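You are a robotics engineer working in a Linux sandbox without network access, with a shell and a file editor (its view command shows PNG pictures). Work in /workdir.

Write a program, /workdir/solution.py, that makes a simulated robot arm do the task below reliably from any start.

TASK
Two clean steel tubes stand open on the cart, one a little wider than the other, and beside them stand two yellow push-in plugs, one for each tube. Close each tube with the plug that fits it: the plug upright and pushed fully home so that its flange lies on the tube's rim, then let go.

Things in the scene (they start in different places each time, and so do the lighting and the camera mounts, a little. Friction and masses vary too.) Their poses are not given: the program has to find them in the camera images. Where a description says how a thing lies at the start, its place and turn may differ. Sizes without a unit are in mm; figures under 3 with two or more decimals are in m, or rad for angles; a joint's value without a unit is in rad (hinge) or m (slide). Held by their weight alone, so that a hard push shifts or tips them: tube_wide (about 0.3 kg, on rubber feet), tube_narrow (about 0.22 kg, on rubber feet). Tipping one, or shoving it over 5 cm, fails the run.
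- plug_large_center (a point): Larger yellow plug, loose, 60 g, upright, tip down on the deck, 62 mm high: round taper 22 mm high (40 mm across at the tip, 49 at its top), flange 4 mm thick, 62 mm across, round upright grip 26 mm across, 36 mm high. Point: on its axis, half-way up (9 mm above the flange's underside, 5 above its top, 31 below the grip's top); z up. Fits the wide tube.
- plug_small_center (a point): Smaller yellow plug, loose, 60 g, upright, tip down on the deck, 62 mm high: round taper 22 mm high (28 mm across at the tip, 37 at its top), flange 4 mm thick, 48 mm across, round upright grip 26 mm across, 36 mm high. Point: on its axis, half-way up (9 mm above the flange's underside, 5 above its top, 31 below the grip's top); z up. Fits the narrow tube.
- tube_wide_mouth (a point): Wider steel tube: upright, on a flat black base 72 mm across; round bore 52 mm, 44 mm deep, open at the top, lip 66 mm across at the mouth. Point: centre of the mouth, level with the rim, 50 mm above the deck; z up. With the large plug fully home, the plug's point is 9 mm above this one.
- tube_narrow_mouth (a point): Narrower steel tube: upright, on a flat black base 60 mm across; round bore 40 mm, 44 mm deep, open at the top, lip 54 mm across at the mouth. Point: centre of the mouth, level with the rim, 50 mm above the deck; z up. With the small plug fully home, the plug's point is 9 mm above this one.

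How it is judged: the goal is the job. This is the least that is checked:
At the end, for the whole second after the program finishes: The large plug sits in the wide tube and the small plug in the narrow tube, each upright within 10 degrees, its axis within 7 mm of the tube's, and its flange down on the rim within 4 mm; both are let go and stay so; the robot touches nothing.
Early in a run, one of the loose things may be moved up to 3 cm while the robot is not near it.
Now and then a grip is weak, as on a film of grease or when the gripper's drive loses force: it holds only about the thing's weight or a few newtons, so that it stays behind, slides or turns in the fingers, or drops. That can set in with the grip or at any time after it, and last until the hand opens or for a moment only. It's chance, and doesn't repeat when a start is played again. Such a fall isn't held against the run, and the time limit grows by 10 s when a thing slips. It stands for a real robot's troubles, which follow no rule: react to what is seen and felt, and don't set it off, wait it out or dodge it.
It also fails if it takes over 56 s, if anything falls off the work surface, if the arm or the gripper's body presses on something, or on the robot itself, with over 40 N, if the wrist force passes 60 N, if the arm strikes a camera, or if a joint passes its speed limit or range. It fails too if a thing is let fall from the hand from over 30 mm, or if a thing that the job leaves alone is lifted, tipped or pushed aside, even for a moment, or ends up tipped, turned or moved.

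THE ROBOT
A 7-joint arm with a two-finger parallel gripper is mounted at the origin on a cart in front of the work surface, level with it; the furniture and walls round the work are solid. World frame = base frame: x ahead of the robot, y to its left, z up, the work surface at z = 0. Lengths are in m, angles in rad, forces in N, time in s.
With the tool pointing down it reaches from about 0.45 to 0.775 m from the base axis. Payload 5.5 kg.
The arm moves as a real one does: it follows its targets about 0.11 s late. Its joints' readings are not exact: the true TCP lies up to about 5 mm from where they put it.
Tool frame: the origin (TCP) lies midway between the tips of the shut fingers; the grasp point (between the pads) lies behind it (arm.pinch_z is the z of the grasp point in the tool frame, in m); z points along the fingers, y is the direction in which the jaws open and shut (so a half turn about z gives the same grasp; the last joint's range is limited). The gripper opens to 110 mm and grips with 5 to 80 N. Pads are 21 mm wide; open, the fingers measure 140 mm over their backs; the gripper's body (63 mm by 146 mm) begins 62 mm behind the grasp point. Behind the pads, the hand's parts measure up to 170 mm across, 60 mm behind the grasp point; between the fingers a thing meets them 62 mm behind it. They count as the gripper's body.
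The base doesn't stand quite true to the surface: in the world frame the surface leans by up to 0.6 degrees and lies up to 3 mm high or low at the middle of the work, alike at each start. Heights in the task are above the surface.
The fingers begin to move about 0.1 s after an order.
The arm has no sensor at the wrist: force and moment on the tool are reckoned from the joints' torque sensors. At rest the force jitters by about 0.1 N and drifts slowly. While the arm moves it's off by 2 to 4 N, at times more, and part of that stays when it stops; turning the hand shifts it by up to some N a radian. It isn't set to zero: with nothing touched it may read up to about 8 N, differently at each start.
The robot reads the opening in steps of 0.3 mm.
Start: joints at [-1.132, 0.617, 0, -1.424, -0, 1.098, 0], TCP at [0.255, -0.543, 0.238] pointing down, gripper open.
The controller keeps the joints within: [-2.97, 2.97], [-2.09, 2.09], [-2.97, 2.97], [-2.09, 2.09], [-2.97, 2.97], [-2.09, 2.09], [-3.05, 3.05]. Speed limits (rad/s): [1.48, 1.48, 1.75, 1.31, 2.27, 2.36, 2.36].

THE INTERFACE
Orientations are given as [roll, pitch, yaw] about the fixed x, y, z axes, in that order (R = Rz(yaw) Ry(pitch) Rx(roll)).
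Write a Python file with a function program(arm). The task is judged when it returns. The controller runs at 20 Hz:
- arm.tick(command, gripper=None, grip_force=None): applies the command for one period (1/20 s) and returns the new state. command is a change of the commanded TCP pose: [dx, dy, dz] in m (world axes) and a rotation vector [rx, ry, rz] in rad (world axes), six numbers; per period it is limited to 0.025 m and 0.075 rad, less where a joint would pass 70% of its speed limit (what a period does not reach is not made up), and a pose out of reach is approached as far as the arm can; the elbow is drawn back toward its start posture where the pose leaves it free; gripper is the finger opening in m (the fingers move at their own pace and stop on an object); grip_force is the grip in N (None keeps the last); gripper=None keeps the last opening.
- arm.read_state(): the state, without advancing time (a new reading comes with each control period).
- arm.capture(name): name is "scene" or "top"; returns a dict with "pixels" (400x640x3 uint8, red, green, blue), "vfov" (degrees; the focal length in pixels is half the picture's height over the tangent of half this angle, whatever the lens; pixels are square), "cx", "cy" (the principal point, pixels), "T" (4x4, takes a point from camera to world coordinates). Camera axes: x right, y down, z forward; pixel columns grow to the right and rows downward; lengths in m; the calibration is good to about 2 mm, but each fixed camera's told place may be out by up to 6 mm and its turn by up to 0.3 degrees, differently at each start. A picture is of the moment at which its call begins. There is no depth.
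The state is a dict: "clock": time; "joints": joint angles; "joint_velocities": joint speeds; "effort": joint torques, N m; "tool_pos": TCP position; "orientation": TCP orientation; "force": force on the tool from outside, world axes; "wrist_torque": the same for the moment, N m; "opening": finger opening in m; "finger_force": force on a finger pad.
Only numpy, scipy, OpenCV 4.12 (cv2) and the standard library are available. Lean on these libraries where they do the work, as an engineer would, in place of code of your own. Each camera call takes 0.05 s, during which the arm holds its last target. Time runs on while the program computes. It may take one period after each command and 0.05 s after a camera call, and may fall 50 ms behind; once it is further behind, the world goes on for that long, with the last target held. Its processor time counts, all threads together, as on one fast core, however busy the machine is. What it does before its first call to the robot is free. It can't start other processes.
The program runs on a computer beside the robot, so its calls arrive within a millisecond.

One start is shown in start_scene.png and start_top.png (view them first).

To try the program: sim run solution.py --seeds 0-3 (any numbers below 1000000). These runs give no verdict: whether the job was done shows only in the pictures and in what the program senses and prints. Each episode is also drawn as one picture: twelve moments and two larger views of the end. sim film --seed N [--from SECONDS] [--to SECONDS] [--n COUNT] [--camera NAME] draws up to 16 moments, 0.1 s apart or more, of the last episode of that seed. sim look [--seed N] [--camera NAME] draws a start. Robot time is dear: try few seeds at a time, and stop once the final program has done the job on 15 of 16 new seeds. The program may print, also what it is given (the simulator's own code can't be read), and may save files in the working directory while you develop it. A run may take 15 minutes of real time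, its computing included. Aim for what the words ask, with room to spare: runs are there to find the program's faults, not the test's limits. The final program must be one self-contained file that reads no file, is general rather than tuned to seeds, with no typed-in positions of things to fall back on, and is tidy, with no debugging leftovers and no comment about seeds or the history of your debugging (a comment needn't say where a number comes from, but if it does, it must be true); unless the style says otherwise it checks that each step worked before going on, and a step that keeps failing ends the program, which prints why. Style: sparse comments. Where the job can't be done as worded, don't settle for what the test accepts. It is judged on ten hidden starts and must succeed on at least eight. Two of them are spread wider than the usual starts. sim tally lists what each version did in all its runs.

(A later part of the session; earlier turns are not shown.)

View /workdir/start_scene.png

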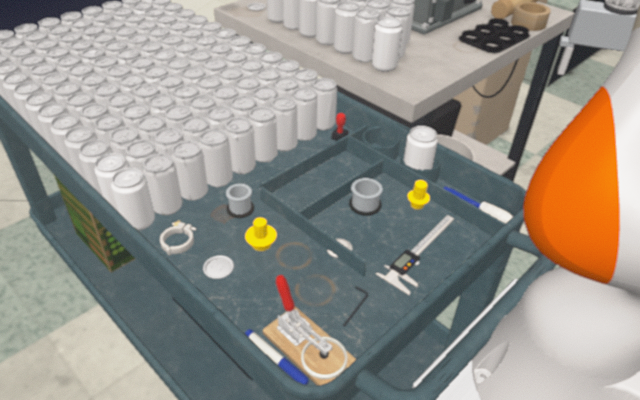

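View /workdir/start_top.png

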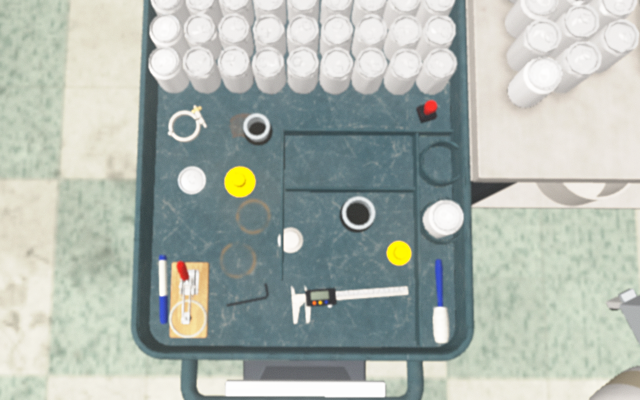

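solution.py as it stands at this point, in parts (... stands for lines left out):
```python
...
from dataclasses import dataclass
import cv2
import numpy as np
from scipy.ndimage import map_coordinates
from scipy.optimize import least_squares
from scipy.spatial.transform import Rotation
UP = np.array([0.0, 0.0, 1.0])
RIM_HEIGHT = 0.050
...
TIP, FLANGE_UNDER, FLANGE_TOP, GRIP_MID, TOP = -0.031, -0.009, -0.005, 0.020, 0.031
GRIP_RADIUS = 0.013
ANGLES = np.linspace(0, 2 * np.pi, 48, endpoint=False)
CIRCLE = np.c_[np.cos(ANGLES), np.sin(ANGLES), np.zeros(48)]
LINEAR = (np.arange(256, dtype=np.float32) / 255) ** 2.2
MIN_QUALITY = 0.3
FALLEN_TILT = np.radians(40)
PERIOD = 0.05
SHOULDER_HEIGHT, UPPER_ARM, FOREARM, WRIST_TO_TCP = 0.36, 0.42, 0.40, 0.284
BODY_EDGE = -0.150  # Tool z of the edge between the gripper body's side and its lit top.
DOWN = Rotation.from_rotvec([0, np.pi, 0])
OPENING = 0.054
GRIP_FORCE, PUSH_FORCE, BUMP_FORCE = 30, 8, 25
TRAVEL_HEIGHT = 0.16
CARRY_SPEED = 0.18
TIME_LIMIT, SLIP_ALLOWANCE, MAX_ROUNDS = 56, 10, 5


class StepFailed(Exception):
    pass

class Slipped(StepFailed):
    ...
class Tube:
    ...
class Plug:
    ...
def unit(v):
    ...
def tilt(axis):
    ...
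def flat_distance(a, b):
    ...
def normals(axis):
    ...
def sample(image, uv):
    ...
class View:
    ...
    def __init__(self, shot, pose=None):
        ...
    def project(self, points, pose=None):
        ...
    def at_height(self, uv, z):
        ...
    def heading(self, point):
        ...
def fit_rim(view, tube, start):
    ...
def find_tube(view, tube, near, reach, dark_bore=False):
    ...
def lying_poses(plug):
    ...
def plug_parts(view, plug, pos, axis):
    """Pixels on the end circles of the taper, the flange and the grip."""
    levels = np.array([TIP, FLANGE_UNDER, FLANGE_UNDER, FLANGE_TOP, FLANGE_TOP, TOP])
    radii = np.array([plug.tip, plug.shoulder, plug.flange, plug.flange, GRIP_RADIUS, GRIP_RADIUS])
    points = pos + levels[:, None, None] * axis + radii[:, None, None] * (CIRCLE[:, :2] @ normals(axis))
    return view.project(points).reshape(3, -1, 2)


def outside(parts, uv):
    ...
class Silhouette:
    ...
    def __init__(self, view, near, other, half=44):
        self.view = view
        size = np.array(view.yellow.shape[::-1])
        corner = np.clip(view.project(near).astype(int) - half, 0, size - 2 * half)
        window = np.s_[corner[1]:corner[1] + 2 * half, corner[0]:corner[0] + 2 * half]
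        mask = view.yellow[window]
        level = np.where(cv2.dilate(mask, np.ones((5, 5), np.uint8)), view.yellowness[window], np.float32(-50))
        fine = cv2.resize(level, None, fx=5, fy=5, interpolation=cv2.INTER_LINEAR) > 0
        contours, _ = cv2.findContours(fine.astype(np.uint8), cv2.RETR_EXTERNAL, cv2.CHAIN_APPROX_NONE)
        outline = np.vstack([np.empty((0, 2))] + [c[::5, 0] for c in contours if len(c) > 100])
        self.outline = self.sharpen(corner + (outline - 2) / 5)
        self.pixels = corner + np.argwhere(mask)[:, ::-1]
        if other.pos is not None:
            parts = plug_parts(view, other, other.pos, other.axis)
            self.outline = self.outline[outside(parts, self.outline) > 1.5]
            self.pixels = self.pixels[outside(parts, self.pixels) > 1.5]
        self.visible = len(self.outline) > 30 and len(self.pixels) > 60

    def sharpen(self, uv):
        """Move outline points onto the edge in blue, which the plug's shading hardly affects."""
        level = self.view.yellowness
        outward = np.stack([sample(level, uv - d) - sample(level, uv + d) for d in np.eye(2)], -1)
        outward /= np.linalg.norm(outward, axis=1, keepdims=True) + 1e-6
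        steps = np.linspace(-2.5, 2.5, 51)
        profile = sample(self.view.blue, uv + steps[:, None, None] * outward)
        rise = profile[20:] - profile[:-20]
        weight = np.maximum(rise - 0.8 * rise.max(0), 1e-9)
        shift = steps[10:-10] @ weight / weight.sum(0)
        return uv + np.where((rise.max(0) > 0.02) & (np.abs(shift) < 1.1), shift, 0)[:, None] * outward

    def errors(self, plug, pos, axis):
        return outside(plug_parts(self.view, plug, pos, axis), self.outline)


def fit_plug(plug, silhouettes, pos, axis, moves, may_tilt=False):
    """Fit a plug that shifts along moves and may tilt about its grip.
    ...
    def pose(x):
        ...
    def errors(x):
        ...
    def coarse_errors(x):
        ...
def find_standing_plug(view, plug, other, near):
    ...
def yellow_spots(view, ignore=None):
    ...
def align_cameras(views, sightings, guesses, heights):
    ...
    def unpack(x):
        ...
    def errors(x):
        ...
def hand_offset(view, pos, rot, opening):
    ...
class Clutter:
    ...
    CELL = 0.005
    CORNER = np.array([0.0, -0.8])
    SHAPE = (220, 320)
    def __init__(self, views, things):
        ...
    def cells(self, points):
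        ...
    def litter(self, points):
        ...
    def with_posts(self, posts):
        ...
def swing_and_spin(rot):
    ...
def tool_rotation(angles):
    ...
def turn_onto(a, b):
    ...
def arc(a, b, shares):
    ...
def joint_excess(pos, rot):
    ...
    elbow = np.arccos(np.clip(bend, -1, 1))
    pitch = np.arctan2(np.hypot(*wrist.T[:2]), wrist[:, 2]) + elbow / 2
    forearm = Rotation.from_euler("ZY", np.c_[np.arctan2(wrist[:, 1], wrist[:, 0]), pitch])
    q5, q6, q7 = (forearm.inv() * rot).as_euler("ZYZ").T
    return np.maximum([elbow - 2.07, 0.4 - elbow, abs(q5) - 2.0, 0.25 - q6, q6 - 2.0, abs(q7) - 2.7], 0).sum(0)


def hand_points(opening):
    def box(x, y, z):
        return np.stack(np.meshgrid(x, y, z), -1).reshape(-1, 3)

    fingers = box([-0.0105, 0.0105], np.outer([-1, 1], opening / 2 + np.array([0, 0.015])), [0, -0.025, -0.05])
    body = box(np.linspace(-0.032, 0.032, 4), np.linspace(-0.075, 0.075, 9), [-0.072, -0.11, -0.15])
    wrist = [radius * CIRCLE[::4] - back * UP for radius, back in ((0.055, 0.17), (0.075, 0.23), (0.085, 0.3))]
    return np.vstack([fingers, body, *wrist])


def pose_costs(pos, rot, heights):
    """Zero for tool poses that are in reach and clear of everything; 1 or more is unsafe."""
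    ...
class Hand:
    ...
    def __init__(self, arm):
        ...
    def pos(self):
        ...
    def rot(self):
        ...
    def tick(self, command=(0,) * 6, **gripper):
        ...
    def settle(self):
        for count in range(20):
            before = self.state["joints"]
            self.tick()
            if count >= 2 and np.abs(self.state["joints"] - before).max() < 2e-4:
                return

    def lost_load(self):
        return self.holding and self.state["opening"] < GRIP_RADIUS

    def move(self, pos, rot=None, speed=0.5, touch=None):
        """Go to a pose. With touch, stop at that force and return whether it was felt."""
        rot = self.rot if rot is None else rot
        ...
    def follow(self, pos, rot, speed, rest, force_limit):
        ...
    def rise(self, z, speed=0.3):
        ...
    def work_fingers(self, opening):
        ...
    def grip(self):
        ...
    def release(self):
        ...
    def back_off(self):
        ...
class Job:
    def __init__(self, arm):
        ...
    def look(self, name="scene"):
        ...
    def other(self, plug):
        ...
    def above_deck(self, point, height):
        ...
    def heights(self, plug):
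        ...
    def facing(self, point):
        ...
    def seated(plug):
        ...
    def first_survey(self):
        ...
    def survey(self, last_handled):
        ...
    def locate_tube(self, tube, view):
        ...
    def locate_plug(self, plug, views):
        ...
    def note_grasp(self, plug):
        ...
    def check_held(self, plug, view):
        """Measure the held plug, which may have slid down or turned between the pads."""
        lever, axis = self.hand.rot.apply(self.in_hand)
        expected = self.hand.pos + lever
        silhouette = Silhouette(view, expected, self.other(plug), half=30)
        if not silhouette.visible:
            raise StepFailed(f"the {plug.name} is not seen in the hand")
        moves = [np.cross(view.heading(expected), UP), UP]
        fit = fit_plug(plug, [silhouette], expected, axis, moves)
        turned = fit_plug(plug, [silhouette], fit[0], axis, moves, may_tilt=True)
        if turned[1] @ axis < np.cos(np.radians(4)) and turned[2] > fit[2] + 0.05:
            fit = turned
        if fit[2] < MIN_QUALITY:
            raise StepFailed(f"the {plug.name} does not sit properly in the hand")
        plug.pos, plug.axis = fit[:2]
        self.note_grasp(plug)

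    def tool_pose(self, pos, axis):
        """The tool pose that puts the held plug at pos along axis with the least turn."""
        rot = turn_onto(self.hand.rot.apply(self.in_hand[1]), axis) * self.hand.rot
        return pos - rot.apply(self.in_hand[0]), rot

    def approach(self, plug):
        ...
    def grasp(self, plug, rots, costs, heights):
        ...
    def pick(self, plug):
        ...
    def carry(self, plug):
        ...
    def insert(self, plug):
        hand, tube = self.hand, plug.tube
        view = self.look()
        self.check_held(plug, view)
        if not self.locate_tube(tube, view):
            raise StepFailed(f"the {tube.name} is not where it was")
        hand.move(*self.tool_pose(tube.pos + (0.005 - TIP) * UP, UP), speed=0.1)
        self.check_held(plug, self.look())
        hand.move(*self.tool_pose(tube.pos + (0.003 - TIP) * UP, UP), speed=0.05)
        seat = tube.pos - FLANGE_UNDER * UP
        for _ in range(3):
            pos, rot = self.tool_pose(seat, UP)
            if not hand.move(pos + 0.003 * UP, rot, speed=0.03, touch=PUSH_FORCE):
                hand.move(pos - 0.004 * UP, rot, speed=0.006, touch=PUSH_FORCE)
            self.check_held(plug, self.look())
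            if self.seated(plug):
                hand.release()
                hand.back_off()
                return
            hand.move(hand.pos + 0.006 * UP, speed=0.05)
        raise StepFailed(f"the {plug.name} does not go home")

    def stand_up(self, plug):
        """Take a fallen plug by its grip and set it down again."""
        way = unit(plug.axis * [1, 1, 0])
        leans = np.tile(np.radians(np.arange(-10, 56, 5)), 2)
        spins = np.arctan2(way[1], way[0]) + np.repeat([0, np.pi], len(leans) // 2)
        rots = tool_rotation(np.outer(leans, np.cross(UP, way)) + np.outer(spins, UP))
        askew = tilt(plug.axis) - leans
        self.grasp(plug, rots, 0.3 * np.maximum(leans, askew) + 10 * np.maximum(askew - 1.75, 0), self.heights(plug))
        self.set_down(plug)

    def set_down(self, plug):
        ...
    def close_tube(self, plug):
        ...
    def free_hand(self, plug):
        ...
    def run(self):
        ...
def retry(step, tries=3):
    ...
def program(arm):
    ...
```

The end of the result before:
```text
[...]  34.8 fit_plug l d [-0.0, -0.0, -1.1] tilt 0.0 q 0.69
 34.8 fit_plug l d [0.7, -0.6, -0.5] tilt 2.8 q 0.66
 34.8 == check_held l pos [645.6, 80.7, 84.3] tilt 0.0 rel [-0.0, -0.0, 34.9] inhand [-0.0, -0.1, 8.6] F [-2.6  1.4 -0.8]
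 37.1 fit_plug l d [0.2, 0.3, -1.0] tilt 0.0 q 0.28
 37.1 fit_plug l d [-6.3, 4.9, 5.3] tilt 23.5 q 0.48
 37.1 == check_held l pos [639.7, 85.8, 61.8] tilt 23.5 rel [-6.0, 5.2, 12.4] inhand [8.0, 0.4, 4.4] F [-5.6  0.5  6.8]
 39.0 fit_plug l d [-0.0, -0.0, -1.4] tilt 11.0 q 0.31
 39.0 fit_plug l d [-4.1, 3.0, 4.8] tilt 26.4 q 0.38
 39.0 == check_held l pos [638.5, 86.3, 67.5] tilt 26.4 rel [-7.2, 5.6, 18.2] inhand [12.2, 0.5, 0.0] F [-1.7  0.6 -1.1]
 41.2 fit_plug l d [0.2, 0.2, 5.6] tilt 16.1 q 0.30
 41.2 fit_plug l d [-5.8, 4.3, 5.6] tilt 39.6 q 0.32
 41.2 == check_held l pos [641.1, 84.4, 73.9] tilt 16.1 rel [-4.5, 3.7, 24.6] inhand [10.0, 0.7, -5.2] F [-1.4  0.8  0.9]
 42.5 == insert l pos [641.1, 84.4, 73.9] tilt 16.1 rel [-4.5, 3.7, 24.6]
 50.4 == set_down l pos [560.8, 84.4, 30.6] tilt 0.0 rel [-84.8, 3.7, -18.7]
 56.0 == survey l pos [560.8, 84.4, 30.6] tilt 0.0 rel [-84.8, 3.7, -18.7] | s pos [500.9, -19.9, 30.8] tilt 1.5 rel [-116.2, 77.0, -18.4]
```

```bash
cd /workdir; cat > t3.py <<'E'
from solution import *
import pickle,sys
rows=[]
for k in sys.argv[1:]:
    log,sh=pickle.load(open(f'data/run_{k}.pkl','rb'));ims=[]
    for n,s,c in [x for x in sh if x[0]=='scene'][1:6]:
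        v=View(c);pos=s['tool_pos'];o=Plug('',0,0,0,None)
        si=Silhouette(v,pos,o,36);c=v.project(pos).astype(int)-36
        im=cv2.resize(v.rgb[c[1]:c[1]+72,c[0]:c[0]+72,::-1].astype(np.uint8),None,fx=5,fy=5,interpolation=cv2.INTER_CUBIC)
        for q in si.outline: cv2.circle(im,tuple(((q-c+.5)*5).astype(int).tolist()),1,(0,0,255),-1)
        ims.append(im)
    rows.append(np.hstack(ims))
cv2.imwrite('a.png',np.vstack(rows))
E
python3 t3.py 3442138 3444671; python3 -c "
import pickle,numpy as np
log,sh=pickle.load(open('data/run_3442138.pkl','rb'))
for s in log[::2]:
  if s['clock']<15: print('%.2f'%s['clock'],(s['tool_pos']*1e3).round(1),s['force'].round(1),round(s['opening']*1e3,1),round(s['finger_force'],1))"
```

View /workdir/a.png

```text
0.00 [ 254.9 -543.2  237.5] [-0.4 -2.6 -0.5] 110.6 0.0
0.28 [ 255.  -543.1  237.5] [-1.  -3.  -0.5] 110.6 0.0
0.38 [ 257.9 -541.2  237. ] [-2.2 -4.1 -1. ] 84.5 0.0
0.48 [ 267.7 -534.3  235.5] [-1.9 -2.9  0.1] 58.4 0.0
0.58 [ 285.  -521.7  232.8] [-1.5 -4.4 -0.4] 54.4 0.0
0.68 [ 308.9 -502.5  228.9] [-0.9 -3.7 -0.5] 54.1 0.0
0.78 [ 338.4 -475.7  223.8] [-1.8 -2.8 -1. ] 54.1 0.0
0.88 [ 370.8 -441.5  217.7] [ 0.1 -1.8 -0.8] 54.1 0.0
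0.98 [ 401.5 -402.8  211.2] [ 0.5 -1.8  0.5] 54.1 0.0
1.08 [ 428.7 -361.6  204.6] [ 1.6 -2.9  0.1] 54.1 0.0
1.18 [ 451.8 -318.6  198. ] [ 1.7 -1.   0.1] 54.1 0.0
1.28 [ 470.8 -274.3  191.4] [ 1.8 -1.6  0.2] 54.1 0.0
1.38 [ 485.6 -229.2  184.8] [ 1.8 -1.8  1. ] 54.1 0.0
1.48 [ 496.2 -183.5  178.2] [ 1.8 -2.1  0.9] 54.1 0.0
1.58 [ 502.4 -138.6  171.7] [ 2.7  0.8 -1.3] 54.1 0.0
1.68 [504.6 -99.6 166.1] [ 1.7  0.5 -1.6] 54.1 0.0
1.78 [504.2 -68.9 161.6] [ 0.6  0.5 -1.1] 54.1 0.0
1.88 [502.8 -46.7 158.3] [ 0.2  0.6 -0.6] 54.1 0.0
1.98 [501.3 -32.7 156.2] [0.9 0.9 0.3] 54.1 0.0
2.08 [500.6 -26.7 155.3] [ 0.9  0.1 -0.4] 54.1 0.0
2.18 [500.5 -25.8 155.2] [ 0.8 -1.3 -0.5] 54.1 0.0
2.28 [500.5 -25.7 155.2] [ 0.9 -1.4 -0.4] 54.1 0.0
2.38 [500.5 -25.7 155.2] [ 0.9 -1.4 -0.5] 54.1 0.0
2.48 [500.5 -25.7 155.2] [ 0.9 -1.3 -0.5] 54.1 0.0
2.58 [500.5 -25.7 155.2] [ 0.9 -1.4 -0.4] 54.1 0.0
2.68 [500.5 -25.7 155.2] [ 0.9 -1.3 -0.5] 54.1 0.0
2.78 [500.5 -25.7 155.2] [ 0.9 -1.3 -0.4] 54.1 0.0
2.88 [500.5 -25.7 155.2] [ 0.8 -1.3 -0.5] 54.1 0.0
2.98 [500.5 -25.7 155.2] [ 0.8 -1.3 -0.5] 54.1 0.0
3.13 [500.5 -25.8 154.4] [ 0.9 -0.9  1.1] 54.1 0.0
3.23 [500.6 -26.1 148.3] [ 1.2 -0.7  1.7] 54.1 0.0
3.33 [500.4 -26.8 134.9] [-0.4 -0.4  1.8] 54.1 0.0
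3.43 [500.1 -27.8 115.4] [ 0.7 -0.  -0.7] 54.1 0.0
3.53 [499.6 -28.6  98.8] [ 2.4  0.8 -3. ] 54.1 0.0
3.63 [499.4 -29.1  89.4] [ 2.4  0.2 -3.3] 54.1 0.0
3.73 [499.3 -29.2  86.7] [ 2.1  0.5 -2.1] 54.1 0.0
3.83 [499.4 -29.2  86.4] [ 1.9  0.9 -2.1] 54.1 0.0
3.93 [499.5 -29.2  86.4] [ 1.9  0.9 -1.8] 54.1 0.0
4.03 [499.5 -29.2  86.4] [ 1.9  0.8 -1.9] 54.1 0.0
4.13 [499.5 -29.2  86.4] [ 1.9  0.9 -1.9] 54.1 0.0
4.23 [499.5 -29.2  86.4] [ 1.9  0.8 -1.9] 54.1 0.0
4.33 [499.5 -29.2  86.4] [ 1.8  0.9 -1.9] 54.1 0.0
4.43 [499.5 -29.2  86.4] [ 1.8  0.9 -1.9] 54.1 0.0
4.53 [499.5 -29.2  86.4] [ 1.8  0.9 -1.9] 54.1 0.0
4.63 [499.5 -29.2  86.4] [ 1.8  0.9 -1.2] 54.1 0.0
4.73 [499.6 -29.3  83.8] [ 1.7  1.1 -0.8] 54.1 0.0
4.83 [499.6 -29.3  77.6] [ 1.9  0.9 -0.2] 54.1 0.0
4.93 [499.5 -29.2  70.8] [ 1.3 -0.3 -0.3] 54.1 0.0
5.03 [499.5 -29.2  63.9] [ 1.7 -0.8  0.3] 54.1 0.0
5.13 [499.5 -29.2  56.9] [ 1.9 -0.1  0.8] 54.1 0.0
5.23 [499.5 -29.2  50. ] [1.8 1.1 1.1] 54.1 0.0
5.33 [499.4 -29.2  43.8] [ 1.3  0.9 -0.4] 54.1 0.0
5.43 [499.4 -29.2  41.7] [1.3 0.1 1. ] 54.1 0.0
5.53 [499.5 -29.2  41.4] [1.3 0.1 1.4] 54.1 0.0
5.63 [499.5 -29.2  41.4] [1.2 0.1 1.4] 54.1 0.0
5.73 [499.5 -29.2  41.4] [1.2 0.1 1.5] 54.1 0.0
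5.83 [499.5 -29.2  41.4] [1.2 0.1 1.4] 54.1 0.0
5.93 [499.5 -29.2  41.4] [1.2 0.1 1.4] 54.1 0.0
6.03 [499.5 -29.2  41.4] [1.1 0.1 1.5] 54.1 0.0
6.13 [499.5 -29.2  41.4] [1.2 0.1 1.5] 54.1 0.0
6.23 [499.5 -29.2  41.4] [1.1 0.1 1.4] 54.1 0.0
6.33 [499.5 -29.2  41.4] [1.  0.2 1.5] 54.1 0.0
6.43 [499.5 -29.2  41.4] [1.1 0.2 1.5] 44.8 0.0
6.53 [499.5 -29.2  41.4] [1.  0.1 0.8] 25.4 29.9
6.63 [499.4 -29.2  41.4] [1.2 0.2 0.1] 25.4 29.9
6.73 [499.4 -29.2  43.5] [ 0.9  0.  -0.7] 25.4 29.9
6.83 [499.4 -29.2  48.5] [ 1.2  0.6 -0.5] 25.4 29.9
6.93 [499.5 -29.3  53.4] [2.1 0.5 0.1] 25.4 29.9
7.03 [499.6 -29.3  55.2] [ 2.5  0.3 -0.4] 25.4 29.9
7.13 [499.5 -29.2  55.4] [ 2.4  0.2 -0.5] 25.4 29.9
7.23 [499.5 -29.2  55.4] [ 2.4  0.1 -0.7] 25.4 29.9
7.33 [499.5 -29.2  55.4] [ 2.4  0.1 -0.7] 25.4 29.9
7.43 [499.5 -29.2  55.4] [ 2.4  0.1 -0.7] 25.4 29.9
7.53 [499.5 -29.2  55.4] [ 2.3  0.1 -0.8] 25.4 29.9
7.63 [499.5 -29.2  55.4] [ 2.3  0.2 -0.7] 25.4 29.9
7.73 [499.5 -29.2  55.4] [ 2.3  0.2 -0.6] 25.4 29.9
7.83 [499.5 -29.2  55.4] [ 2.3  0.1 -0.6] 25.4 29.9
7.98 [499.4 -29.2  55.4] [ 2.5  0.1 -1.6] 25.4 29.9
8.08 [499.3 -29.2  58.9] [ 1.9  0.4 -2.6] 25.4 29.9
8.18 [499.3 -29.2  69.5] [ 2.3 -0.1 -0.8] 25.4 29.9
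8.28 [499.5 -29.3  82.8] [ 0.7 -0.6 -0.8] 25.4 29.9
8.38 [499.5 -29.2  96.4] [ 0.9 -0.8  0.2] 25.4 29.9
8.48 [499.7 -29.3 106.7] [ 0.7 -0.6  1.2] 25.4 29.9
8.58 [499.6 -29.3 109.8] [ 0.3 -0.7 -0.7] 25.4 29.9
8.68 [499.5 -29.2 110.1] [ 0.3 -0.6 -1.2] 25.4 29.9
8.78 [499.5 -29.2 110.1] [ 0.2 -0.5 -1.1] 25.4 29.9
8.88 [499.5 -29.2 110.1] [ 0.2 -0.5 -1.1] 25.4 29.9
8.98 [499.5 -29.2 110.1] [ 0.2 -0.5 -1.1] 25.4 29.9
9.08 [499.5 -29.2 110.1] [ 0.2 -0.5 -1.1] 25.4 29.9
9.18 [499.5 -29.3 110.1] [-0.4 -0.1 -1.1] 25.4 29.9
9.28 [502.1 -31.  110.1] [-2.   1.7 -1.1] 25.4 29.9
9.38 [510.6 -37.  110.1] [-1.5  1.  -1.5] 25.4 29.9
9.48 [523.1 -46.4 110.1] [ 1.1 -1.1 -1.4] 25.4 29.9
9.58 [536.2 -56.8 110.1] [ 0.5  0.8 -0.6] 25.4 29.9
9.68 [549.1 -67.7 110.1] [ 1.8  0.1 -0.4] 25.4 29.9
9.78 [561.8 -79.  110.1] [-0.9 -0.4 -0.1] 25.4 29.9
9.88 [574.3 -90.8 110.1] [-0.8 -0.3 -1.7] 25.4 29.9
9.98 [ 585.9 -102.5  110.1] [ 0.8 -2.4 -2.7] 25.4 29.9
10.08 [ 593.1 -110.1  110.1] [ 2.5 -2.7 -1.5] 25.4 29.9
10.18 [ 595.1 -112.3  110.1] [ 1.7 -1.4 -1.1] 25.4 29.9
10.28 [ 595.3 -112.5  110.1] [ 1.3 -1.2 -1.2] 25.4 29.9
10.38 [ 595.4 -112.5  110.1] [ 1.3 -1.2 -1.1] 25.4 29.9
10.48 [ 595.4 -112.5  110.1] [ 1.4 -1.2 -1.2] 25.4 29.9
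10.58 [ 595.4 -112.5  110.1] [ 1.4 -1.2 -1.1] 25.4 29.9
10.73 [ 595.4 -112.6  110. ] [ 1.9 -1.7 -0.8] 25.4 29.9
10.83 [ 595.7 -112.9  108.9] [ 2.5 -1.5 -0.2] 25.4 29.9
10.93 [ 596.2 -113.4  106.5] [ 2.4 -1.6 -0.5] 25.4 29.9
11.03 [ 596.9 -114.   102.9] [ 2.4  0.  -0.4] 25.4 29.9
11.13 [ 597.6 -114.4   99. ] [ 1.2  0.6 -1.9] 25.4 29.9
11.23 [ 598.1 -114.6   96.2] [ 0.3 -0.4 -0.7] 25.4 29.9
11.33 [ 598.5 -114.7   94.7] [ 0.6 -0.3 -0.8] 25.4 29.9
11.43 [ 598.7 -114.8   94.3] [ 1.  -0.7 -0.4] 25.4 29.9
11.53 [ 598.7 -114.9   94.3] [ 1.4 -1.  -0.1] 25.4 29.9
11.63 [ 598.7 -115.    94.3] [ 1.3 -0.9 -0.2] 25.4 29.9
11.78 [ 598.7 -114.9   94.2] [ 0.9 -0.6 -0.6] 25.4 29.9
11.88 [ 598.4 -114.6   94. ] [ 1.  -0.8 -0.6] 25.4 29.9
11.98 [ 598.  -114.2   93.7] [ 1.  -1.1 -0.3] 25.4 29.9
12.08 [ 597.3 -113.7   93.1] [ 1.5 -1.8  0. ] 25.4 29.9
12.18 [ 596.7 -113.3   92.7] [ 2.3 -2.3 -0.9] 25.4 29.9
12.28 [ 596.2 -112.9   92.5] [ 1.8 -1.7 -0.3] 25.4 29.9
12.38 [ 595.9 -112.6   92.3] [ 1.9 -2.2 -0.6] 25.4 29.9
12.48 [ 595.8 -112.4   92.3] [ 1.4 -1.7  0.1] 25.4 29.9
12.58 [ 595.7 -112.3   92.3] [ 1.2 -1.4  0.1] 25.4 29.9
12.68 [ 595.7 -112.2   92.3] [ 1.2 -1.3  0.3] 25.4 29.9
12.78 [ 595.7 -112.2   92.3] [ 1.  -1.3  0.3] 25.4 29.9
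12.88 [ 595.7 -112.2   92.3] [ 1.1 -1.4  0.3] 25.4 29.9
12.98 [ 595.7 -112.2   92.3] [ 1.1 -1.4  0.2] 25.4 29.9
13.08 [ 595.7 -112.2   92.3] [ 1.  -1.4  0.4] 25.4 29.9
13.18 [ 595.8 -112.2   92.3] [ 1.  -1.3  0.9] 25.4 29.9
13.28 [ 595.8 -112.2   90.7] [ 1.5 -0.8  0.8] 25.4 29.9
13.38 [ 595.8 -112.2   87.9] [ 1.6 -1.3  0.8] 25.4 29.9
13.48 [ 595.7 -112.2   85. ] [ 1.9 -0.5  1. ] 25.4 29.9
13.58 [ 595.7 -112.2   82.1] [ 1.8 -0.8  0.6] 25.4 29.9
13.68 [ 595.7 -112.2   79.1] [ 1.8 -0.5  0.4] 25.4 29.9
13.78 [ 595.7 -112.2   76.2] [ 2.  -0.3 -0.7] 25.4 29.9
13.88 [ 595.7 -112.2   73.3] [ 1.9  0.1 -1.1] 25.4 29.9
13.98 [ 595.7 -112.2   70.9] [ 1.5  0.3 -1.8] 25.4 29.9
14.08 [ 595.7 -112.2   70.4] [1.2 0.3 1.3] 25.4 29.9
14.18 [ 595.8 -112.2   70.3] [0.9 0.4 3.4] 25.4 29.9
14.28 [ 595.9 -112.2   70. ] [ 0.2  1.2 10.4] 25.4 29.9
14.38 [ 596.1 -112.2   69.9] [-0.   1.1 10.8] 25.4 29.9
14.48 [ 596.  -112.2   70.1] [-0.1  0.9  8.3] 25.4 29.9
14.63 [ 595.9 -112.2   70.4] [1.1 0.3 0.1] 25.4 29.9
14.73 [ 595.7 -112.2   72.9] [ 1.6  0.1 -1.2] 25.4 29.9
14.83 [ 595.8 -112.2   75.3] [ 1.6  0.3 -1.3] 25.4 29.9
14.93 [ 595.8 -112.2   75.7] [ 1.2  0.5 -1.8] 25.4 29.9
```

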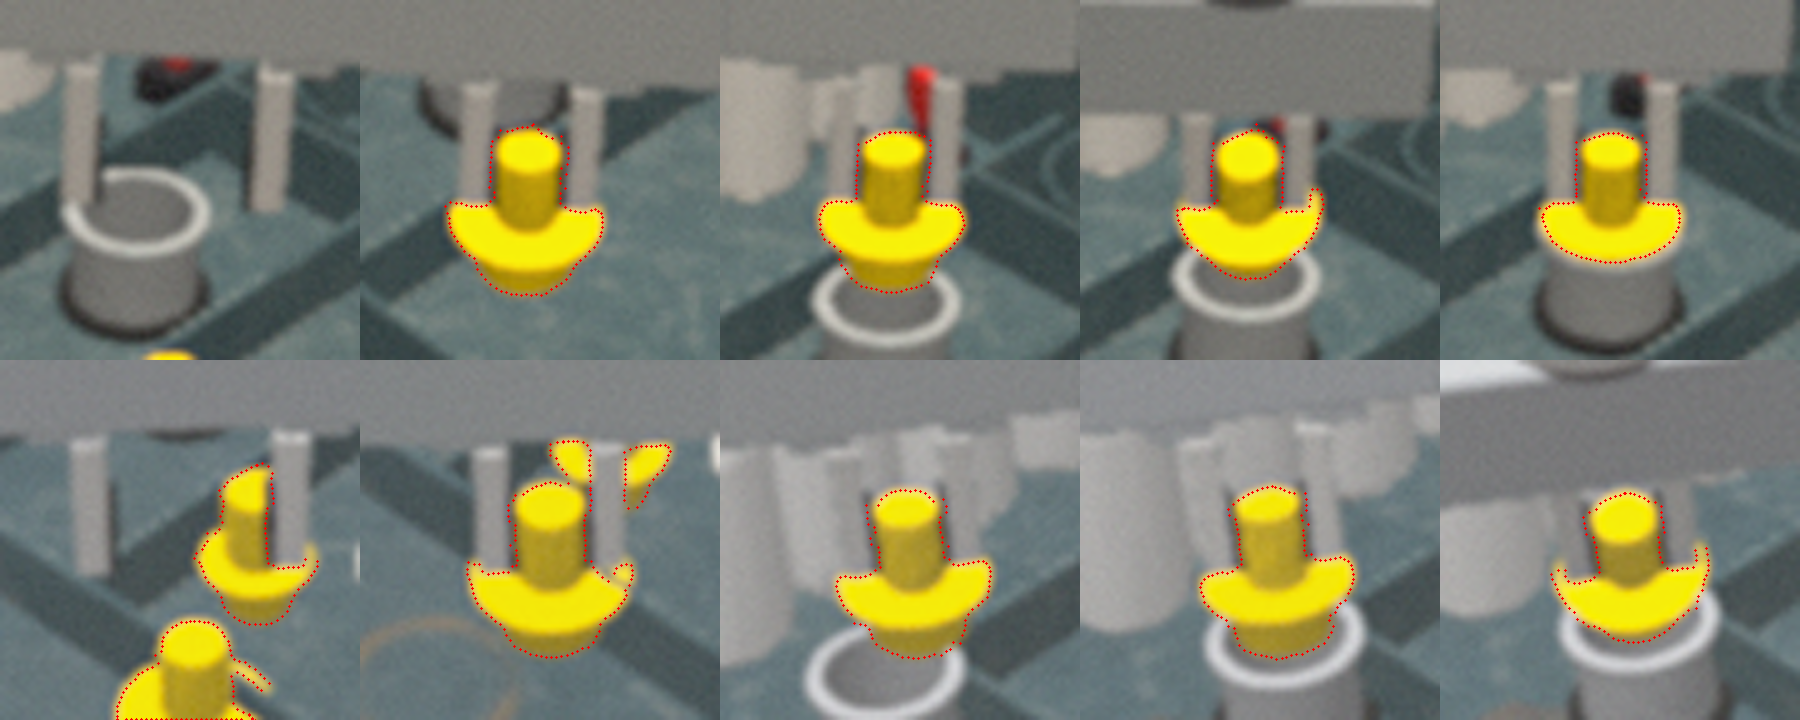

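```bash
cd /workdir; cat > ed.py <<'E'
class Ed:
    def __init__(s): s.s=open('solution.py').read()
    def r(s,a,b):
        assert s.s.count(a)==1,(s.s.count(a),a); s.s=s.s.replace(a,b)
    def span(s,a,b,new):
        i=s.s.index(a);j=s.s.index(b,i);s.s=s.s[:i]+new+s.s[j:]
    def save(s): open('solution.py','w').write(s.s)
E
python3 - <<'E'
from ed import *
e=Ed()
e.r('''GRIP_RADIUS, GRIP_RADIUS])
''','''GRIP_RADIUS, GRIP_RADIUS])
    if plug.tube.pos is not None and np.linalg.norm(pos + FLANGE_UNDER * axis - plug.tube.pos) < 0.012:
        levels[0] = FLANGE_UNDER  # The tube hides the taper.
''')
e.r('''    def errors(self, plug''','''    def exclude(self, parts):
        self.outline = self.outline[outside(parts, self.outline) > 1.5]
        self.pixels = self.pixels[outside(parts, self.pixels) > 1.5]

    @property
    def visible(self):
        return len(self.outline) > 25 and len(self.pixels) > 60

    def errors(self, plug''')
e.span("            parts = plug_parts(view, other","\n    def sharpen","            self.exclude(plug_parts(view, other, other.pos, other.axis))\n")
e.r("np.linspace(-2.5, 2.5, 51)","np.linspace(-3, 3, 61)")
e.r("np.abs(shift) < 1.1","np.abs(shift) < 1.6")
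e.span('''        """Measure the held plug''',"    def tool_pose",'''        """Measure the held plug, which may have slid between the pads."""
        hand = self.hand
        lever, axis = hand.rot.apply(self.in_hand)
        expected = hand.pos + lever
        silhouette = Silhouette(view, expected, self.other(plug), half=30)
        fingers = hand.pos + finger_corners(hand.state["opening"]) @ hand.rot.as_matrix().T
        silhouette.exclude(view.project(fingers))
        if not silhouette.visible:
            raise StepFailed(f"the {plug.name} is not seen in the hand")
        pos, _, quality = fit_plug(plug, [silhouette], expected, axis, [np.cross(view.heading(expected), UP), UP])
        if quality < MIN_QUALITY:
            raise StepFailed(f"the {plug.name} does not sit properly in the hand")
        plug.pos, plug.axis = pos, axis
        self.note_grasp(plug)

''')
e.span("def hand_points","    body = box",'''def box(x, y, z):
    return np.stack(np.meshgrid(x, y, z), -1).reshape(-1, 3)


def finger_corners(opening):
    across = opening / 2 + np.array([0, 0.015])
    return np.array([box([-0.0105, 0.0105], side * across, [0, -0.025, -0.05]) for side in (-1, 1)])


def hand_points(opening):
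''')
e.r("np.vstack([fingers, body, *wrist])","np.vstack([*finger_corners(opening), body, *wrist])")
e.span("        for count in range(20):","    def lost_load",'''        for count in range(12):
            pos, rot = self.pos, self.rot
            self.tick()
            if count >= 2 and np.linalg.norm(self.pos - pos) < 1.5e-4 and (self.rot * rot.inv()).magnitude() < 1e-3:
                return

''')
e.span("        hand.move(*self.tool_pose(tube.pos + (0.005","    def stand_up",'''        hand.move(*self.tool_pose(tube.pos + (0.008 - TIP) * UP, UP), speed=0.1)
        self.check_held(plug, self.look())
        pos, rot = self.tool_pose(tube.pos - TIP * UP, UP)
        hand.move(pos + 0.003 * UP, rot, speed=0.04)
        if hand.move(pos - 0.003 * UP, rot, speed=FEEL_SPEED, touch=PUSH_FORCE):
            raise StepFailed(f"the {plug.name} caught on the rim")
        for _ in range(3):
            pos, rot = self.tool_pose(tube.pos - FLANGE_UNDER * UP, UP)
            if not hand.move(pos + 0.0035 * UP, rot, speed=0.02, touch=PUSH_FORCE):
                hand.move(pos - 0.004 * UP, rot, speed=FEEL_SPEED, touch=PUSH_FORCE)
            self.check_held(plug, self.look())
            if self.seated(plug):
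                hand.release()
                hand.back_off()
                return
        raise StepFailed(f"the {plug.name} does not go home")

''')
e.r("CARRY_SPEED = 0.18","CARRY_SPEED, FEEL_SPEED = 0.18, 0.006")
e.save()
E
rm data/log_*; cat solution.py dbg_tail.py > dev.py; sim run dev.py --seeds 0-3; cat data/log_* | grep -v '^  0.0'
```

```text
seed 0: ran (41.99 s, 0.39 s of it while the program computed)
  peaks (forces smoothed over 0.04 s; joint_speed as a share of its limit): {'wrist_N': 25.54, 'joint_speed': 0.7}
  printed:
    Both tubes are closed.
    id 3444671
      2.8 hand_offset [0.9, 0.5, 0.4]
     14.5 hand_offset [0.4, 0.3, 0.0]
     26.5 == survey l pos [647.0, 80.4, 58.1] tilt 5.6 rel [0.7, 0.4, 8.8] | s pos [619.6, -97.8, 56.0] tilt 8.0 rel [2.5, -0.9, 6.7]
     28.8 hand_offset [-0.2, 0.2, -0.4]
     40.5 == survey l pos [646.9, 80.3, 58.2] tilt 5.4 rel [0.6, 0.4, 8.9] | s pos [620.0, -98.0, 57.4] tilt 4.3 rel [2.9, -1.1, 8.2]
seed 1: ran (27.81 s, 0.26 s of it while the program computed)
  peaks (forces smoothed over 0.04 s; joint_speed as a share of its limit): {'wrist_N': 14.67, 'joint_speed': 0.53}
  printed:
    Both tubes are closed.
    id 3442138
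      2.2 hand_offset [1.8, 4.0, -3.0]
     13.8 hand_offset [0.7, 3.2, -1.5]
     26.2 == survey l pos [598.1, -105.8, 60.5] tilt 2.7 rel [0.2, 2.1, 11.0] | s pos [552.9, 238.2, 59.0] tilt 6.3 rel [1.1, 0.9, 8.7]
seed 2: ran (48.26 s, 0.21 s of it while the program computed)
  peaks (forces smoothed over 0.04 s; joint_speed as a share of its limit): {'wrist_N': 19.95, 'joint_speed': 0.58}
  printed:
    At 11.1 s: the large plug does not sit properly in the hand.
    Both tubes are closed.
    id 3306772
      2.3 hand_offset [2.9, 4.2, -1.7]
     20.1 == survey l pos [589.3, 265.9, 29.7] tilt 1.3 rel [-1.0, 120.8, -18.9] | s pos [505.8, 164.2, 30.0] tilt 0.6 rel [-127.7, 151.5, -18.5]
     23.1 hand_offset [2.9, 5.8, 0.0]
     33.6 hand_offset [2.5, 4.4, -0.8]
     46.9 == survey l pos [591.7, 145.3, 57.7] tilt 3.2 rel [1.4, 0.2, 9.1] | s pos [636.1, 12.6, 56.6] tilt 5.3 rel [2.7, -0.1, 8.1]
seed 3: ran (13.24 s, 0.09 s of it while the program computed)
  peaks (forces smoothed over 0.04 s; joint_speed as a share of its limit): {'wrist_N': 41.32, 'joint_speed': 0.54}
  printed:
    At 11.5 s: the large plug does not go home.
    Giving up: the hand ran into something.
    id 3458935
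      2.4 hand_offset [2.1, 1.4, 0.8]
seed 0 drawn, picture: /workdir/pics/film_9_0.png
seed 1 drawn, picture: /workdir/pics/film_9_1.png
seed 2 drawn, picture: /workdir/pics/film_9_2.png
seed 3 drawn, picture: /workdir/pics/film_9_3.png
4 run
  2.3 hand_offset [2.9, 4.2, -1.7]
  2.3 fit_plug l d [-1.8, 0.7, 0.0] tilt 0.0 q 0.91
  2.3 == approach l pos [512.0, -30.7, 30.0] tilt 0.0 rel [-78.2, -175.8, -18.5]
  4.4 == grasp l pos [512.1, -30.7, 30.0] tilt 0.0 rel [-78.2, -175.8, -18.5]
  4.9 fit_plug l d [0.8, 0.8, 0.4] tilt 0.0 q 0.98
  4.9 == check_held l pos [512.9, -29.9, 44.5] tilt 0.0 rel [-77.4, -175.0, -4.1] inhand [0.0, 1.1, 7.0] F [ 1.8 -0.1 -1.7]
  7.2 fit_plug l d [-0.4, -0.5, 0.5] tilt 0.0 q 0.93
  7.2 == check_held l pos [589.8, 144.6, 100.1] tilt 0.0 rel [-0.4, -0.5, 51.5] inhand [0.0, 0.5, 6.5] F [-0.6 -0.3 -2.3]
  7.2 find_tube ([590.2, 145.3, 48.6], ([-0.0, 0.2, 0.0], 0.77))
  7.7 fit_plug l d [-0.0, -0.0, -0.1] tilt 0.0 q 0.97
  7.7 == check_held l pos [590.2, 145.1, 87.6] tilt 0.0 rel [-0.0, -0.0, 39.0] inhand [0.0, 0.5, 6.6] F [-1.   0.1 -2.7]
 11.1 fit_plug l d [0.5, 0.7, 1.6] tilt 0.0 q 0.10
 11.1 == check_held l pos [590.2, 145.1, 87.6] tilt 0.0 rel [-0.0, -0.0, 39.0] inhand [0.0, 0.5, 6.6] F [-1.1 -1.8  4.7]
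 11.1 == insert l pos [590.2, 145.1, 87.6] tilt 0.0 rel [-0.0, -0.0, 39.0]
 16.2 == set_down l pos [590.5, 265.2, 29.5] tilt 0.0 rel [0.2, 120.1, -19.1]
 20.1 fit_plug l d [1.2, 1.4, -1.3] tilt 1.3 q 0.67
 20.1 fit_plug l d [1.6, 2.3, -5.0] tilt 50.2 q 0.28
 20.1 fit_plug l d [0.9, -0.2, -5.8] tilt 128.6 q 0.30
 20.1 fit_plug l d [-0.4, 0.5, -5.3] tilt 134.0 q 0.28
 20.1 fit_plug l d [0.1, 3.9, -5.0] tilt 49.6 q 0.28
 20.1 fit_plug l d [1.7, -0.2, -6.1] tilt 128.4 q 0.19
 20.1 fit_plug l d [-0.2, 1.5, -5.1] tilt 137.3 q 0.24
 20.1 fit_plug l d [3.9, -0.8, -6.1] tilt 128.4 q 0.19
 20.1 find_tube ([590.5, 145.2, 48.6], ([0.2, 0.1, 0.0], 1.0))
 20.1 fit_plug s d [0.8, 0.9, -1.0] tilt 0.6 q 0.96
 20.1 find_tube ([633.6, 12.7, 48.6], ([0.1, -0.0, 0.0], 0.98))
 20.1 == survey l pos [589.3, 265.9, 29.7] tilt 1.3 rel [-1.0, 120.8, -18.9] | s pos [505.8, 164.2, 30.0] tilt 0.6 rel [-127.7, 151.5, -18.5]
 23.1 hand_offset [2.9, 5.8, 0.0]
 23.1 fit_plug l d [-0.5, 0.4, 0.0] tilt 0.0 q 0.88
 23.1 == approach l pos [589.9, 265.6, 29.5] tilt 0.0 rel [-0.3, 120.5, -19.1]
 25.0 == grasp l pos [589.9, 265.6, 29.5] tilt 0.0 rel [-0.3, 120.5, -19.1]
 25.5 fit_plug l d [-0.1, -0.1, 0.3] tilt 0.0 q 0.93
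 25.5 == check_held l pos [589.9, 265.5, 43.7] tilt 0.0 rel [-0.4, 120.4, -4.9] inhand [0.0, -0.2, 7.2] F [ 0.3  0.4 -4.5]
 27.4 fit_plug l d [-0.1, -0.2, -0.5] tilt 0.0 q 0.97
 27.4 == check_held l pos [590.1, 144.9, 99.2] tilt 0.0 rel [-0.2, -0.2, 50.6] inhand [0.0, -0.4, 7.7] F [-0.2  0.2 -3.5]
 27.4 find_tube ([590.1, 145.2, 48.6], ([-0.2, 0.1, 0.0], 0.75))
 27.9 fit_plug l d [0.0, 0.0, 0.4] tilt 0.0 q 0.86
 27.9 == check_held l pos [590.2, 145.1, 88.1] tilt 0.0 rel [-0.0, 0.0, 39.5] inhand [0.0, -0.4, 7.3] F [ 0.4  0.4 -2.4]
 31.2 fit_plug l d [0.5, 0.7, 1.4] tilt 0.0 q 0.67
 31.2 == check_held l pos [590.9, 145.8, 59.9] tilt 0.0 rel [0.6, 0.7, 11.3] inhand [0.0, 0.5, 5.9] F [-1.1 -0.7  4.3]
 32.3 == insert l pos [590.9, 145.8, 59.9] tilt 0.0 rel [0.6, 0.7, 11.3]
 33.6 hand_offset [2.5, 4.4, -0.8]
 33.6 fit_plug s d [-2.5, 0.1, 0.0] tilt 0.0 q 0.92
 33.6 == approach s pos [505.9, 164.0, 29.9] tilt 0.0 rel [-127.5, 151.3, -18.7]
 35.5 == grasp s pos [506.0, 164.0, 29.9] tilt 0.0 rel [-127.5, 151.3, -18.7]
 36.0 fit_plug s d [0.3, 0.4, 0.6] tilt 0.0 q 0.91
 36.0 == check_held s pos [506.3, 164.4, 44.5] tilt 0.0 rel [-127.2, 151.8, -4.1] inhand [0.0, 0.5, 6.9] F [ 1.4  0.2 -3.9]
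 38.6 fit_plug s d [-0.3, -0.3, 0.8] tilt 0.0 q 0.86
 38.6 == check_held s pos [633.2, 12.4, 142.7] tilt 0.0 rel [-0.3, -0.3, 94.1] inhand [0.0, 0.1, 6.1] F [-0.8 -0.1 -2.7]
 38.6 find_tube ([633.0, 13.0, 48.6], ([-0.5, 0.3, 0.0], 0.98))
 39.6 fit_plug s d [0.3, 0.4, -0.3] tilt 0.0 q 0.84
 39.6 == check_held s pos [633.8, 13.1, 87.3] tilt 0.0 rel [0.3, 0.4, 38.7] inhand [0.0, 0.6, 6.4] F [-0.1 -1.8 -3.5]
 42.9 fit_plug s d [1.0, 1.3, 1.1] tilt 0.0 q 0.67
 42.9 == check_held s pos [634.7, 14.0, 59.9] tilt 0.0 rel [1.2, 1.3, 11.3] inhand [0.0, 2.3, 5.3] F [-1.6 -0.4  3.2]
 44.0 == insert s pos [634.7, 14.0, 59.9] tilt 0.0 rel [1.2, 1.3, 11.3]
 46.9 fit_plug s d [1.8, -0.8, -2.4] tilt 5.3 q 0.88
 46.9 fit_plug l d [2.1, -0.1, -1.3] tilt 3.2 q 0.87
 46.9 == survey l pos [591.7, 145.3, 57.7] tilt 3.2 rel [1.4, 0.2, 9.1] | s pos [636.1, 12.6, 56.6] tilt 5.3 rel [2.7, -0.1, 8.1]
  2.2 hand_offset [1.8, 4.0, -3.0]
  2.2 fit_plug l d [-2.3, 3.2, 0.0] tilt 0.0 q 0.98
  2.2 == approach l pos [501.7, -25.0, 31.0] tilt 0.0 rel [-96.1, 82.9, -18.6]
  4.3 == grasp l pos [501.7, -25.0, 31.0] tilt 0.0 rel [-96.1, 82.9, -18.6]
  4.9 fit_plug l d [0.6, 0.5, 0.8] tilt 0.0 q 0.96
  4.9 == check_held l pos [502.4, -24.5, 45.7] tilt 0.0 rel [-95.5, 83.4, -3.8] inhand [0.0, 0.8, 6.7] F [ 0.4  0.4 -2.1]
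  6.8 fit_plug l d [-0.2, -0.2, -1.1] tilt 0.0 q 0.98
  6.8 == check_held l pos [597.5, -108.0, 99.5] tilt 0.0 rel [-0.3, -0.1, 49.9] inhand [0.0, 0.5, 7.7] F [ 1.8  0.6 -0.9]
  6.8 find_tube ([597.8, -107.9, 49.5], ([-0.1, -0.0, 0.0], 0.75))
  7.3 fit_plug l d [0.1, 0.1, 0.1] tilt 0.0 q 0.85
  7.3 == check_held l pos [597.9, -107.9, 88.7] tilt 0.0 rel [0.1, 0.0, 39.2] inhand [0.0, 0.6, 7.6] F [ 0.9 -1.  -0.6]
 10.8 fit_plug l d [0.7, 0.6, 1.7] tilt 0.0 q 0.77
 10.8 == check_held l pos [598.8, -107.3, 60.4] tilt 0.0 rel [0.9, 0.6, 10.9] inhand [0.0, 1.5, 5.9] F [-0.2 -0.7  9. ]
 11.8 == insert l pos [598.8, -107.3, 60.4] tilt 0.0 rel [0.9, 0.6, 10.9]
 13.8 hand_offset [0.7, 3.2, -1.5]
 13.8 fit_plug s d [-2.5, 1.9, 0.0] tilt 0.0 q 1.00
 13.8 == approach s pos [454.9, 234.6, 31.5] tilt 0.0 rel [-96.9, -2.7, -18.7]
 15.8 == grasp s pos [454.9, 234.6, 31.5] tilt 0.0 rel [-96.9, -2.7, -18.7]
 16.3 fit_plug s d [0.2, 0.3, 0.8] tilt 0.0 q 0.80
 16.3 == check_held s pos [455.1, 234.9, 46.3] tilt 0.0 rel [-96.7, -2.4, -3.9] inhand [0.0, 0.3, 6.6] F [ 0.1 -1.1 -1.5]
 18.1 fit_plug s d [-0.1, -0.2, -0.4] tilt 0.0 q 0.85
 18.1 == check_held s pos [551.5, 237.2, 100.8] tilt 0.0 rel [-0.2, -0.2, 50.6] inhand [0.0, 0.1, 7.0] F [ 1.1  2.1 -0.5]
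 18.1 find_tube ([552.0, 236.8, 50.2], ([0.3, -0.5, 0.0], 0.75))
 18.6 fit_plug s d [0.1, 0.2, 0.2] tilt 0.0 q 0.76
 18.6 == check_held s pos [551.9, 237.4, 89.5] tilt 0.0 rel [0.1, 0.1, 39.3] inhand [0.0, 0.3, 6.8] F [0.8 0.9 0.1]
 22.0 fit_plug s d [0.5, 0.8, 1.5] tilt 0.0 q 0.67
 22.0 == check_held s pos [552.5, 238.2, 61.2] tilt 0.0 rel [0.7, 0.9, 11.0] inhand [0.0, 1.2, 5.3] F [ 0.7 -1.6  9. ]
 22.9 == insert s pos [552.5, 238.2, 61.2] tilt 0.0 rel [0.7, 0.9, 11.0]
 26.2 fit_plug s d [0.7, 0.6, -0.6] tilt 0.3 q 0.79
 26.2 fit_plug s d [-2.8, -4.6, 28.0] tilt 6.3 q 0.85
 26.2 fit_plug l d [1.0, -0.7, 1.5] tilt 2.7 q 0.78
 26.2 fit_plug l d [-2.7, 4.8, 24.5] tilt 8.5 q 0.73
 26.2 fit_plug l d [-0.9, 1.2, 8.1] tilt 124.1 q -0.20
 26.2 fit_plug l d [-2.2, 0.5, 10.9] tilt 64.5 q -0.04
 26.2 fit_plug l d [-4.4, 2.0, 29.5] tilt 2.7 q 0.78
 26.2 fit_plug l d [-5.3, 1.3, 20.4] tilt 18.2 q 0.34
 26.2 fit_plug l d [-2.1, -0.2, 8.6] tilt 125.4 q -0.25
 26.2 fit_plug l d [1.0, -2.0, 9.9] tilt 64.1 q -0.25
 26.2 == survey l pos [598.1, -105.8, 60.5] tilt 2.7 rel [0.2, 2.1, 11.0] | s pos [552.9, 238.2, 59.0] tilt 6.3 rel [1.1, 0.9, 8.7]
  2.8 hand_offset [0.9, 0.5, 0.4]
  2.8 fit_plug l d [-2.0, -0.3, 0.0] tilt 0.0 q 0.66
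  2.8 == approach l pos [457.8, 61.6, 30.9] tilt 0.0 rel [-179.0, -5.1, -18.4]
  4.7 == grasp l pos [457.9, 61.6, 30.9] tilt 0.0 rel [-179.0, -5.1, -18.4]
  5.3 fit_plug l d [-0.1, -0.1, 0.8] tilt 0.0 q 0.79
  5.3 == check_held l pos [457.8, 61.5, 45.7] tilt 0.0 rel [-179.1, -5.1, -3.6] inhand [0.0, -0.1, 6.6] F [-1.9  1.5 -4. ]
  7.5 fit_plug l d [0.0, 0.0, 0.1] tilt 0.0 q 0.77
  7.5 == check_held l pos [636.7, 66.6, 100.4] tilt 0.0 rel [-0.1, -0.0, 51.1] inhand [0.0, -0.1, 6.6] F [-2.   1.4 -4.1]
  7.5 find_tube ([646.3, 80.0, 49.3], ([9.4, 13.3, 0.0], 0.77))
  8.1 fit_plug l d [-0.2, -0.2, 0.2] tilt 0.0 q 0.81
  8.1 == check_held l pos [646.1, 79.7, 88.5] tilt 0.0 rel [-0.2, -0.2, 39.2] inhand [0.0, -0.4, 6.4] F [-1.1  1.7 -3.3]
 11.5 fit_plug l d [-0.0, -0.1, 1.6] tilt 0.0 q 0.72
 11.5 == check_held l pos [646.3, 79.9, 60.6] tilt 0.0 rel [0.1, -0.0, 11.3] inhand [0.0, -0.5, 4.7] F [-4.   1.   4.4]
 12.5 == insert l pos [646.3, 79.9, 60.6] tilt 0.0 rel [0.1, -0.0, 11.3]
 14.5 hand_offset [0.4, 0.3, 0.0]
 14.5 fit_plug s d [-3.5, 4.1, 0.0] tilt 0.0 q 0.86
 14.5 == approach s pos [501.0, -20.2, 30.7] tilt 0.0 rel [-116.1, 76.7, -18.5]
 16.4 == grasp s pos [501.1, -20.2, 30.7] tilt 0.0 rel [-116.0, 76.7, -18.5]
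 17.0 fit_plug s d [0.0, 0.0, 0.2] tilt 0.0 q 0.89
 17.0 == check_held s pos [501.1, -20.1, 44.9] tilt 0.0 rel [-116.0, 76.7, -4.4] inhand [0.0, 0.0, 7.3] F [-1.4  2.7 -5.1]
 19.0 fit_plug s d [-0.3, -0.3, 0.3] tilt 0.0 q 0.71
 19.0 == check_held s pos [616.7, -97.2, 100.5] tilt 0.0 rel [-0.4, -0.3, 51.3] inhand [0.0, -0.4, 7.0] F [-1.9  1.8 -4.2]
 19.0 find_tube ([616.7, -96.4, 49.3], ([-0.4, 0.5, 0.0], 0.73))
 19.5 fit_plug s d [-0.1, -0.1, 0.0] tilt 0.0 q 0.81
 19.5 == check_held s pos [617.1, -96.9, 88.3] tilt 0.0 rel [-0.0, -0.0, 39.1] inhand [0.0, -0.4, 6.9] F [-2.1  1.9 -4.4]
 22.8 fit_plug s d [0.8, 0.8, 1.5] tilt 0.0 q 0.65
 22.8 == check_held s pos [618.0, -96.1, 60.4] tilt 0.0 rel [0.9, 0.7, 11.2] inhand [0.0, 0.7, 5.5] F [-3.   3.5  4.1]
 23.8 == insert s pos [618.0, -96.1, 60.4] tilt 0.0 rel [0.9, 0.7, 11.2]
 26.5 fit_plug s d [2.6, -2.1, -3.0] tilt 8.0 q 0.79
 26.5 fit_plug s d [-3.2, 0.6, 25.0] tilt 8.0 q 0.79
 26.5 fit_plug s d [1.8, -3.7, 18.1] tilt 63.0 q 0.06
 26.5 fit_plug s d [1.3, -2.8, 16.6] tilt 67.0 q 0.04
 26.5 fit_plug s d [-1.2, -2.5, 19.6] tilt 44.2 q 0.09
 26.5 fit_plug s d [-2.2, -1.2, 14.9] tilt 124.5 q -0.04
 26.5 fit_plug s d [-1.1, -1.6, 16.0] tilt 125.3 q -0.02
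 26.5 fit_plug s d [-1.4, 0.7, 13.7] tilt 122.0 q -0.12
 26.5 find_tube ([616.0, -96.9, 49.3], ([-1.1, 0.0, 0.0], 0.46))
 26.5 fit_plug l d [2.5, -0.6, -0.9] tilt 5.6 q 0.81
 26.5 == survey l pos [647.0, 80.4, 58.1] tilt 5.6 rel [0.7, 0.4, 8.8] | s pos [619.6, -97.8, 56.0] tilt 8.0 rel [2.5, -0.9, 6.7]
 28.8 hand_offset [-0.2, 0.2, -0.4]
 28.8 == approach s pos [619.6, -97.8, 56.0] tilt 8.0 rel [2.5, -0.9, 6.7]
 31.4 == grasp s pos [619.7, -97.7, 56.0] tilt 8.0 rel [2.6, -0.9, 6.7]
 31.9 fit_plug s d [0.0, 0.0, -0.0] tilt 8.0 q 0.64
 31.9 == check_held s pos [621.0, -99.2, 69.7] tilt 8.0 rel [3.9, -2.3, 20.4] inhand [0.0, 0.0, 7.6] F [-1.3  1.5 -1.5]
 33.2 fit_plug s d [0.1, 0.1, 2.0] tilt 0.0 q 0.76
 33.2 == check_held s pos [617.2, -96.7, 102.3] tilt 0.0 rel [0.1, 0.2, 53.1] inhand [0.0, 0.2, 5.6] F [-2.8  2.1 -1.6]
 33.2 find_tube ([616.5, -96.3, 49.3], ([-0.6, 0.6, 0.0], 0.77))
 33.7 fit_plug s d [0.1, 0.1, 0.4] tilt 0.0 q 0.69
 33.7 == check_held s pos [617.2, -96.8, 88.6] tilt 0.0 rel [0.1, 0.1, 39.3] inhand [0.0, 0.4, 5.2] F [-2.5  2.5 -2.7]
 36.8 fit_plug s d [1.1, 1.0, -4.5] tilt 0.1 q 0.62
 36.8 == check_held s pos [618.8, -96.1, 57.1] tilt 0.1 rel [1.7, 0.8, 7.9] inhand [0.0, 1.9, 9.7] F [-2.2 -0.7 19.8]
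 37.8 == insert s pos [618.8, -96.1, 57.1] tilt 0.1 rel [1.7, 0.8, 7.9]
 40.5 fit_plug s d [1.8, -0.5, -1.5] tilt 4.1 q 0.75
 40.5 fit_plug s d [-4.1, 2.2, 26.4] tilt 4.3 q 0.76
 40.5 fit_plug s d [1.4, -2.7, 18.6] tilt 64.4 q 0.01
 40.5 fit_plug s d [0.6, -2.4, 17.3] tilt 67.7 q 0.01
 40.5 fit_plug s d [-2.5, -3.5, 18.9] tilt 56.4 q 0.07
 40.5 fit_plug s d [-2.7, -0.9, 16.5] tilt 125.8 q -0.02
 40.5 fit_plug s d [0.2, -1.2, 16.2] tilt 71.7 q -0.04
 40.5 fit_plug s d [-1.8, 1.0, 14.8] tilt 123.5 q -0.09
 40.5 fit_plug l d [2.3, -0.6, -0.8] tilt 5.4 q 0.82
 40.5 == survey l pos [646.9, 80.3, 58.2] tilt 5.4 rel [0.6, 0.4, 8.9] | s pos [620.0, -98.0, 57.4] tilt 4.3 rel [2.9, -1.1, 8.2]
  2.4 hand_offset [2.1, 1.4, 0.8]
  2.4 fit_plug l d [-3.2, 2.1, 0.0] tilt 0.0 q 0.65
  2.4 == approach l pos [533.2, 47.9, 30.7] tilt 0.0 rel [-4.1, 93.5, -19.1]
  4.3 == grasp l pos [533.2, 47.9, 30.7] tilt 0.0 rel [-4.1, 93.5, -19.1]
  4.9 fit_plug l d [0.2, 0.2, 1.3] tilt 0.0 q 0.58
  4.9 == check_held l pos [533.4, 48.1, 46.1] tilt 0.0 rel [-3.8, 93.7, -3.7] inhand [0.0, 0.3, 6.1] F [-1.3  1.8 -0.7]
  6.6 fit_plug l d [-0.1, -0.1, -0.1] tilt 0.0 q 0.89
  6.6 == check_held l pos [537.1, -45.8, 100.7] tilt 0.0 rel [-0.2, -0.1, 50.9] inhand [0.0, 0.1, 6.2] F [0.6 1.6 1.1]
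  6.6 find_tube ([537.7, -46.4, 49.8], ([0.5, -0.7, 0.0], 0.77))
  7.2 fit_plug l d [0.3, 0.3, 0.3] tilt 0.0 q 0.79
  7.2 == check_held l pos [537.5, -45.4, 89.1] tilt 0.0 rel [0.3, 0.3, 39.3] inhand [0.0, 0.5, 5.9] F [-0.3  0.   1. ]
 10.3 fit_plug l d [-0.0, -0.0, 1.5] tilt 0.0 q 0.73
 10.3 == check_held l pos [537.3, -45.7, 62.5] tilt 0.0 rel [0.1, -0.1, 12.7] inhand [0.0, 0.4, 4.4] F [-2.   0.6  7.8]
 10.9 fit_plug l d [-0.3, -0.3, 0.0] tilt 0.0 q 0.74
 10.9 == check_held l pos [537.1, -46.0, 62.4] tilt 0.0 rel [-0.2, -0.4, 12.6] inhand [0.0, -0.0, 4.3] F [-5.1  0.1 22.1]
 11.5 fit_plug l d [0.3, 0.2, 0.2] tilt 0.0 q 0.76
 11.5 == check_held l pos [537.5, -45.6, 62.4] tilt 0.0 rel [0.2, 0.0, 12.6] inhand [0.0, 0.3, 4.1] F [-8.1 -2.9 31. ]
 11.5 == insert l pos [537.5, -45.6, 62.4] tilt 0.0 rel [0.2, 0.0, 12.6]
 11.9 == set_down l pos [537.5, -45.6, 62.4] tilt 0.0 rel [0.2, 0.0, 12.6]
```

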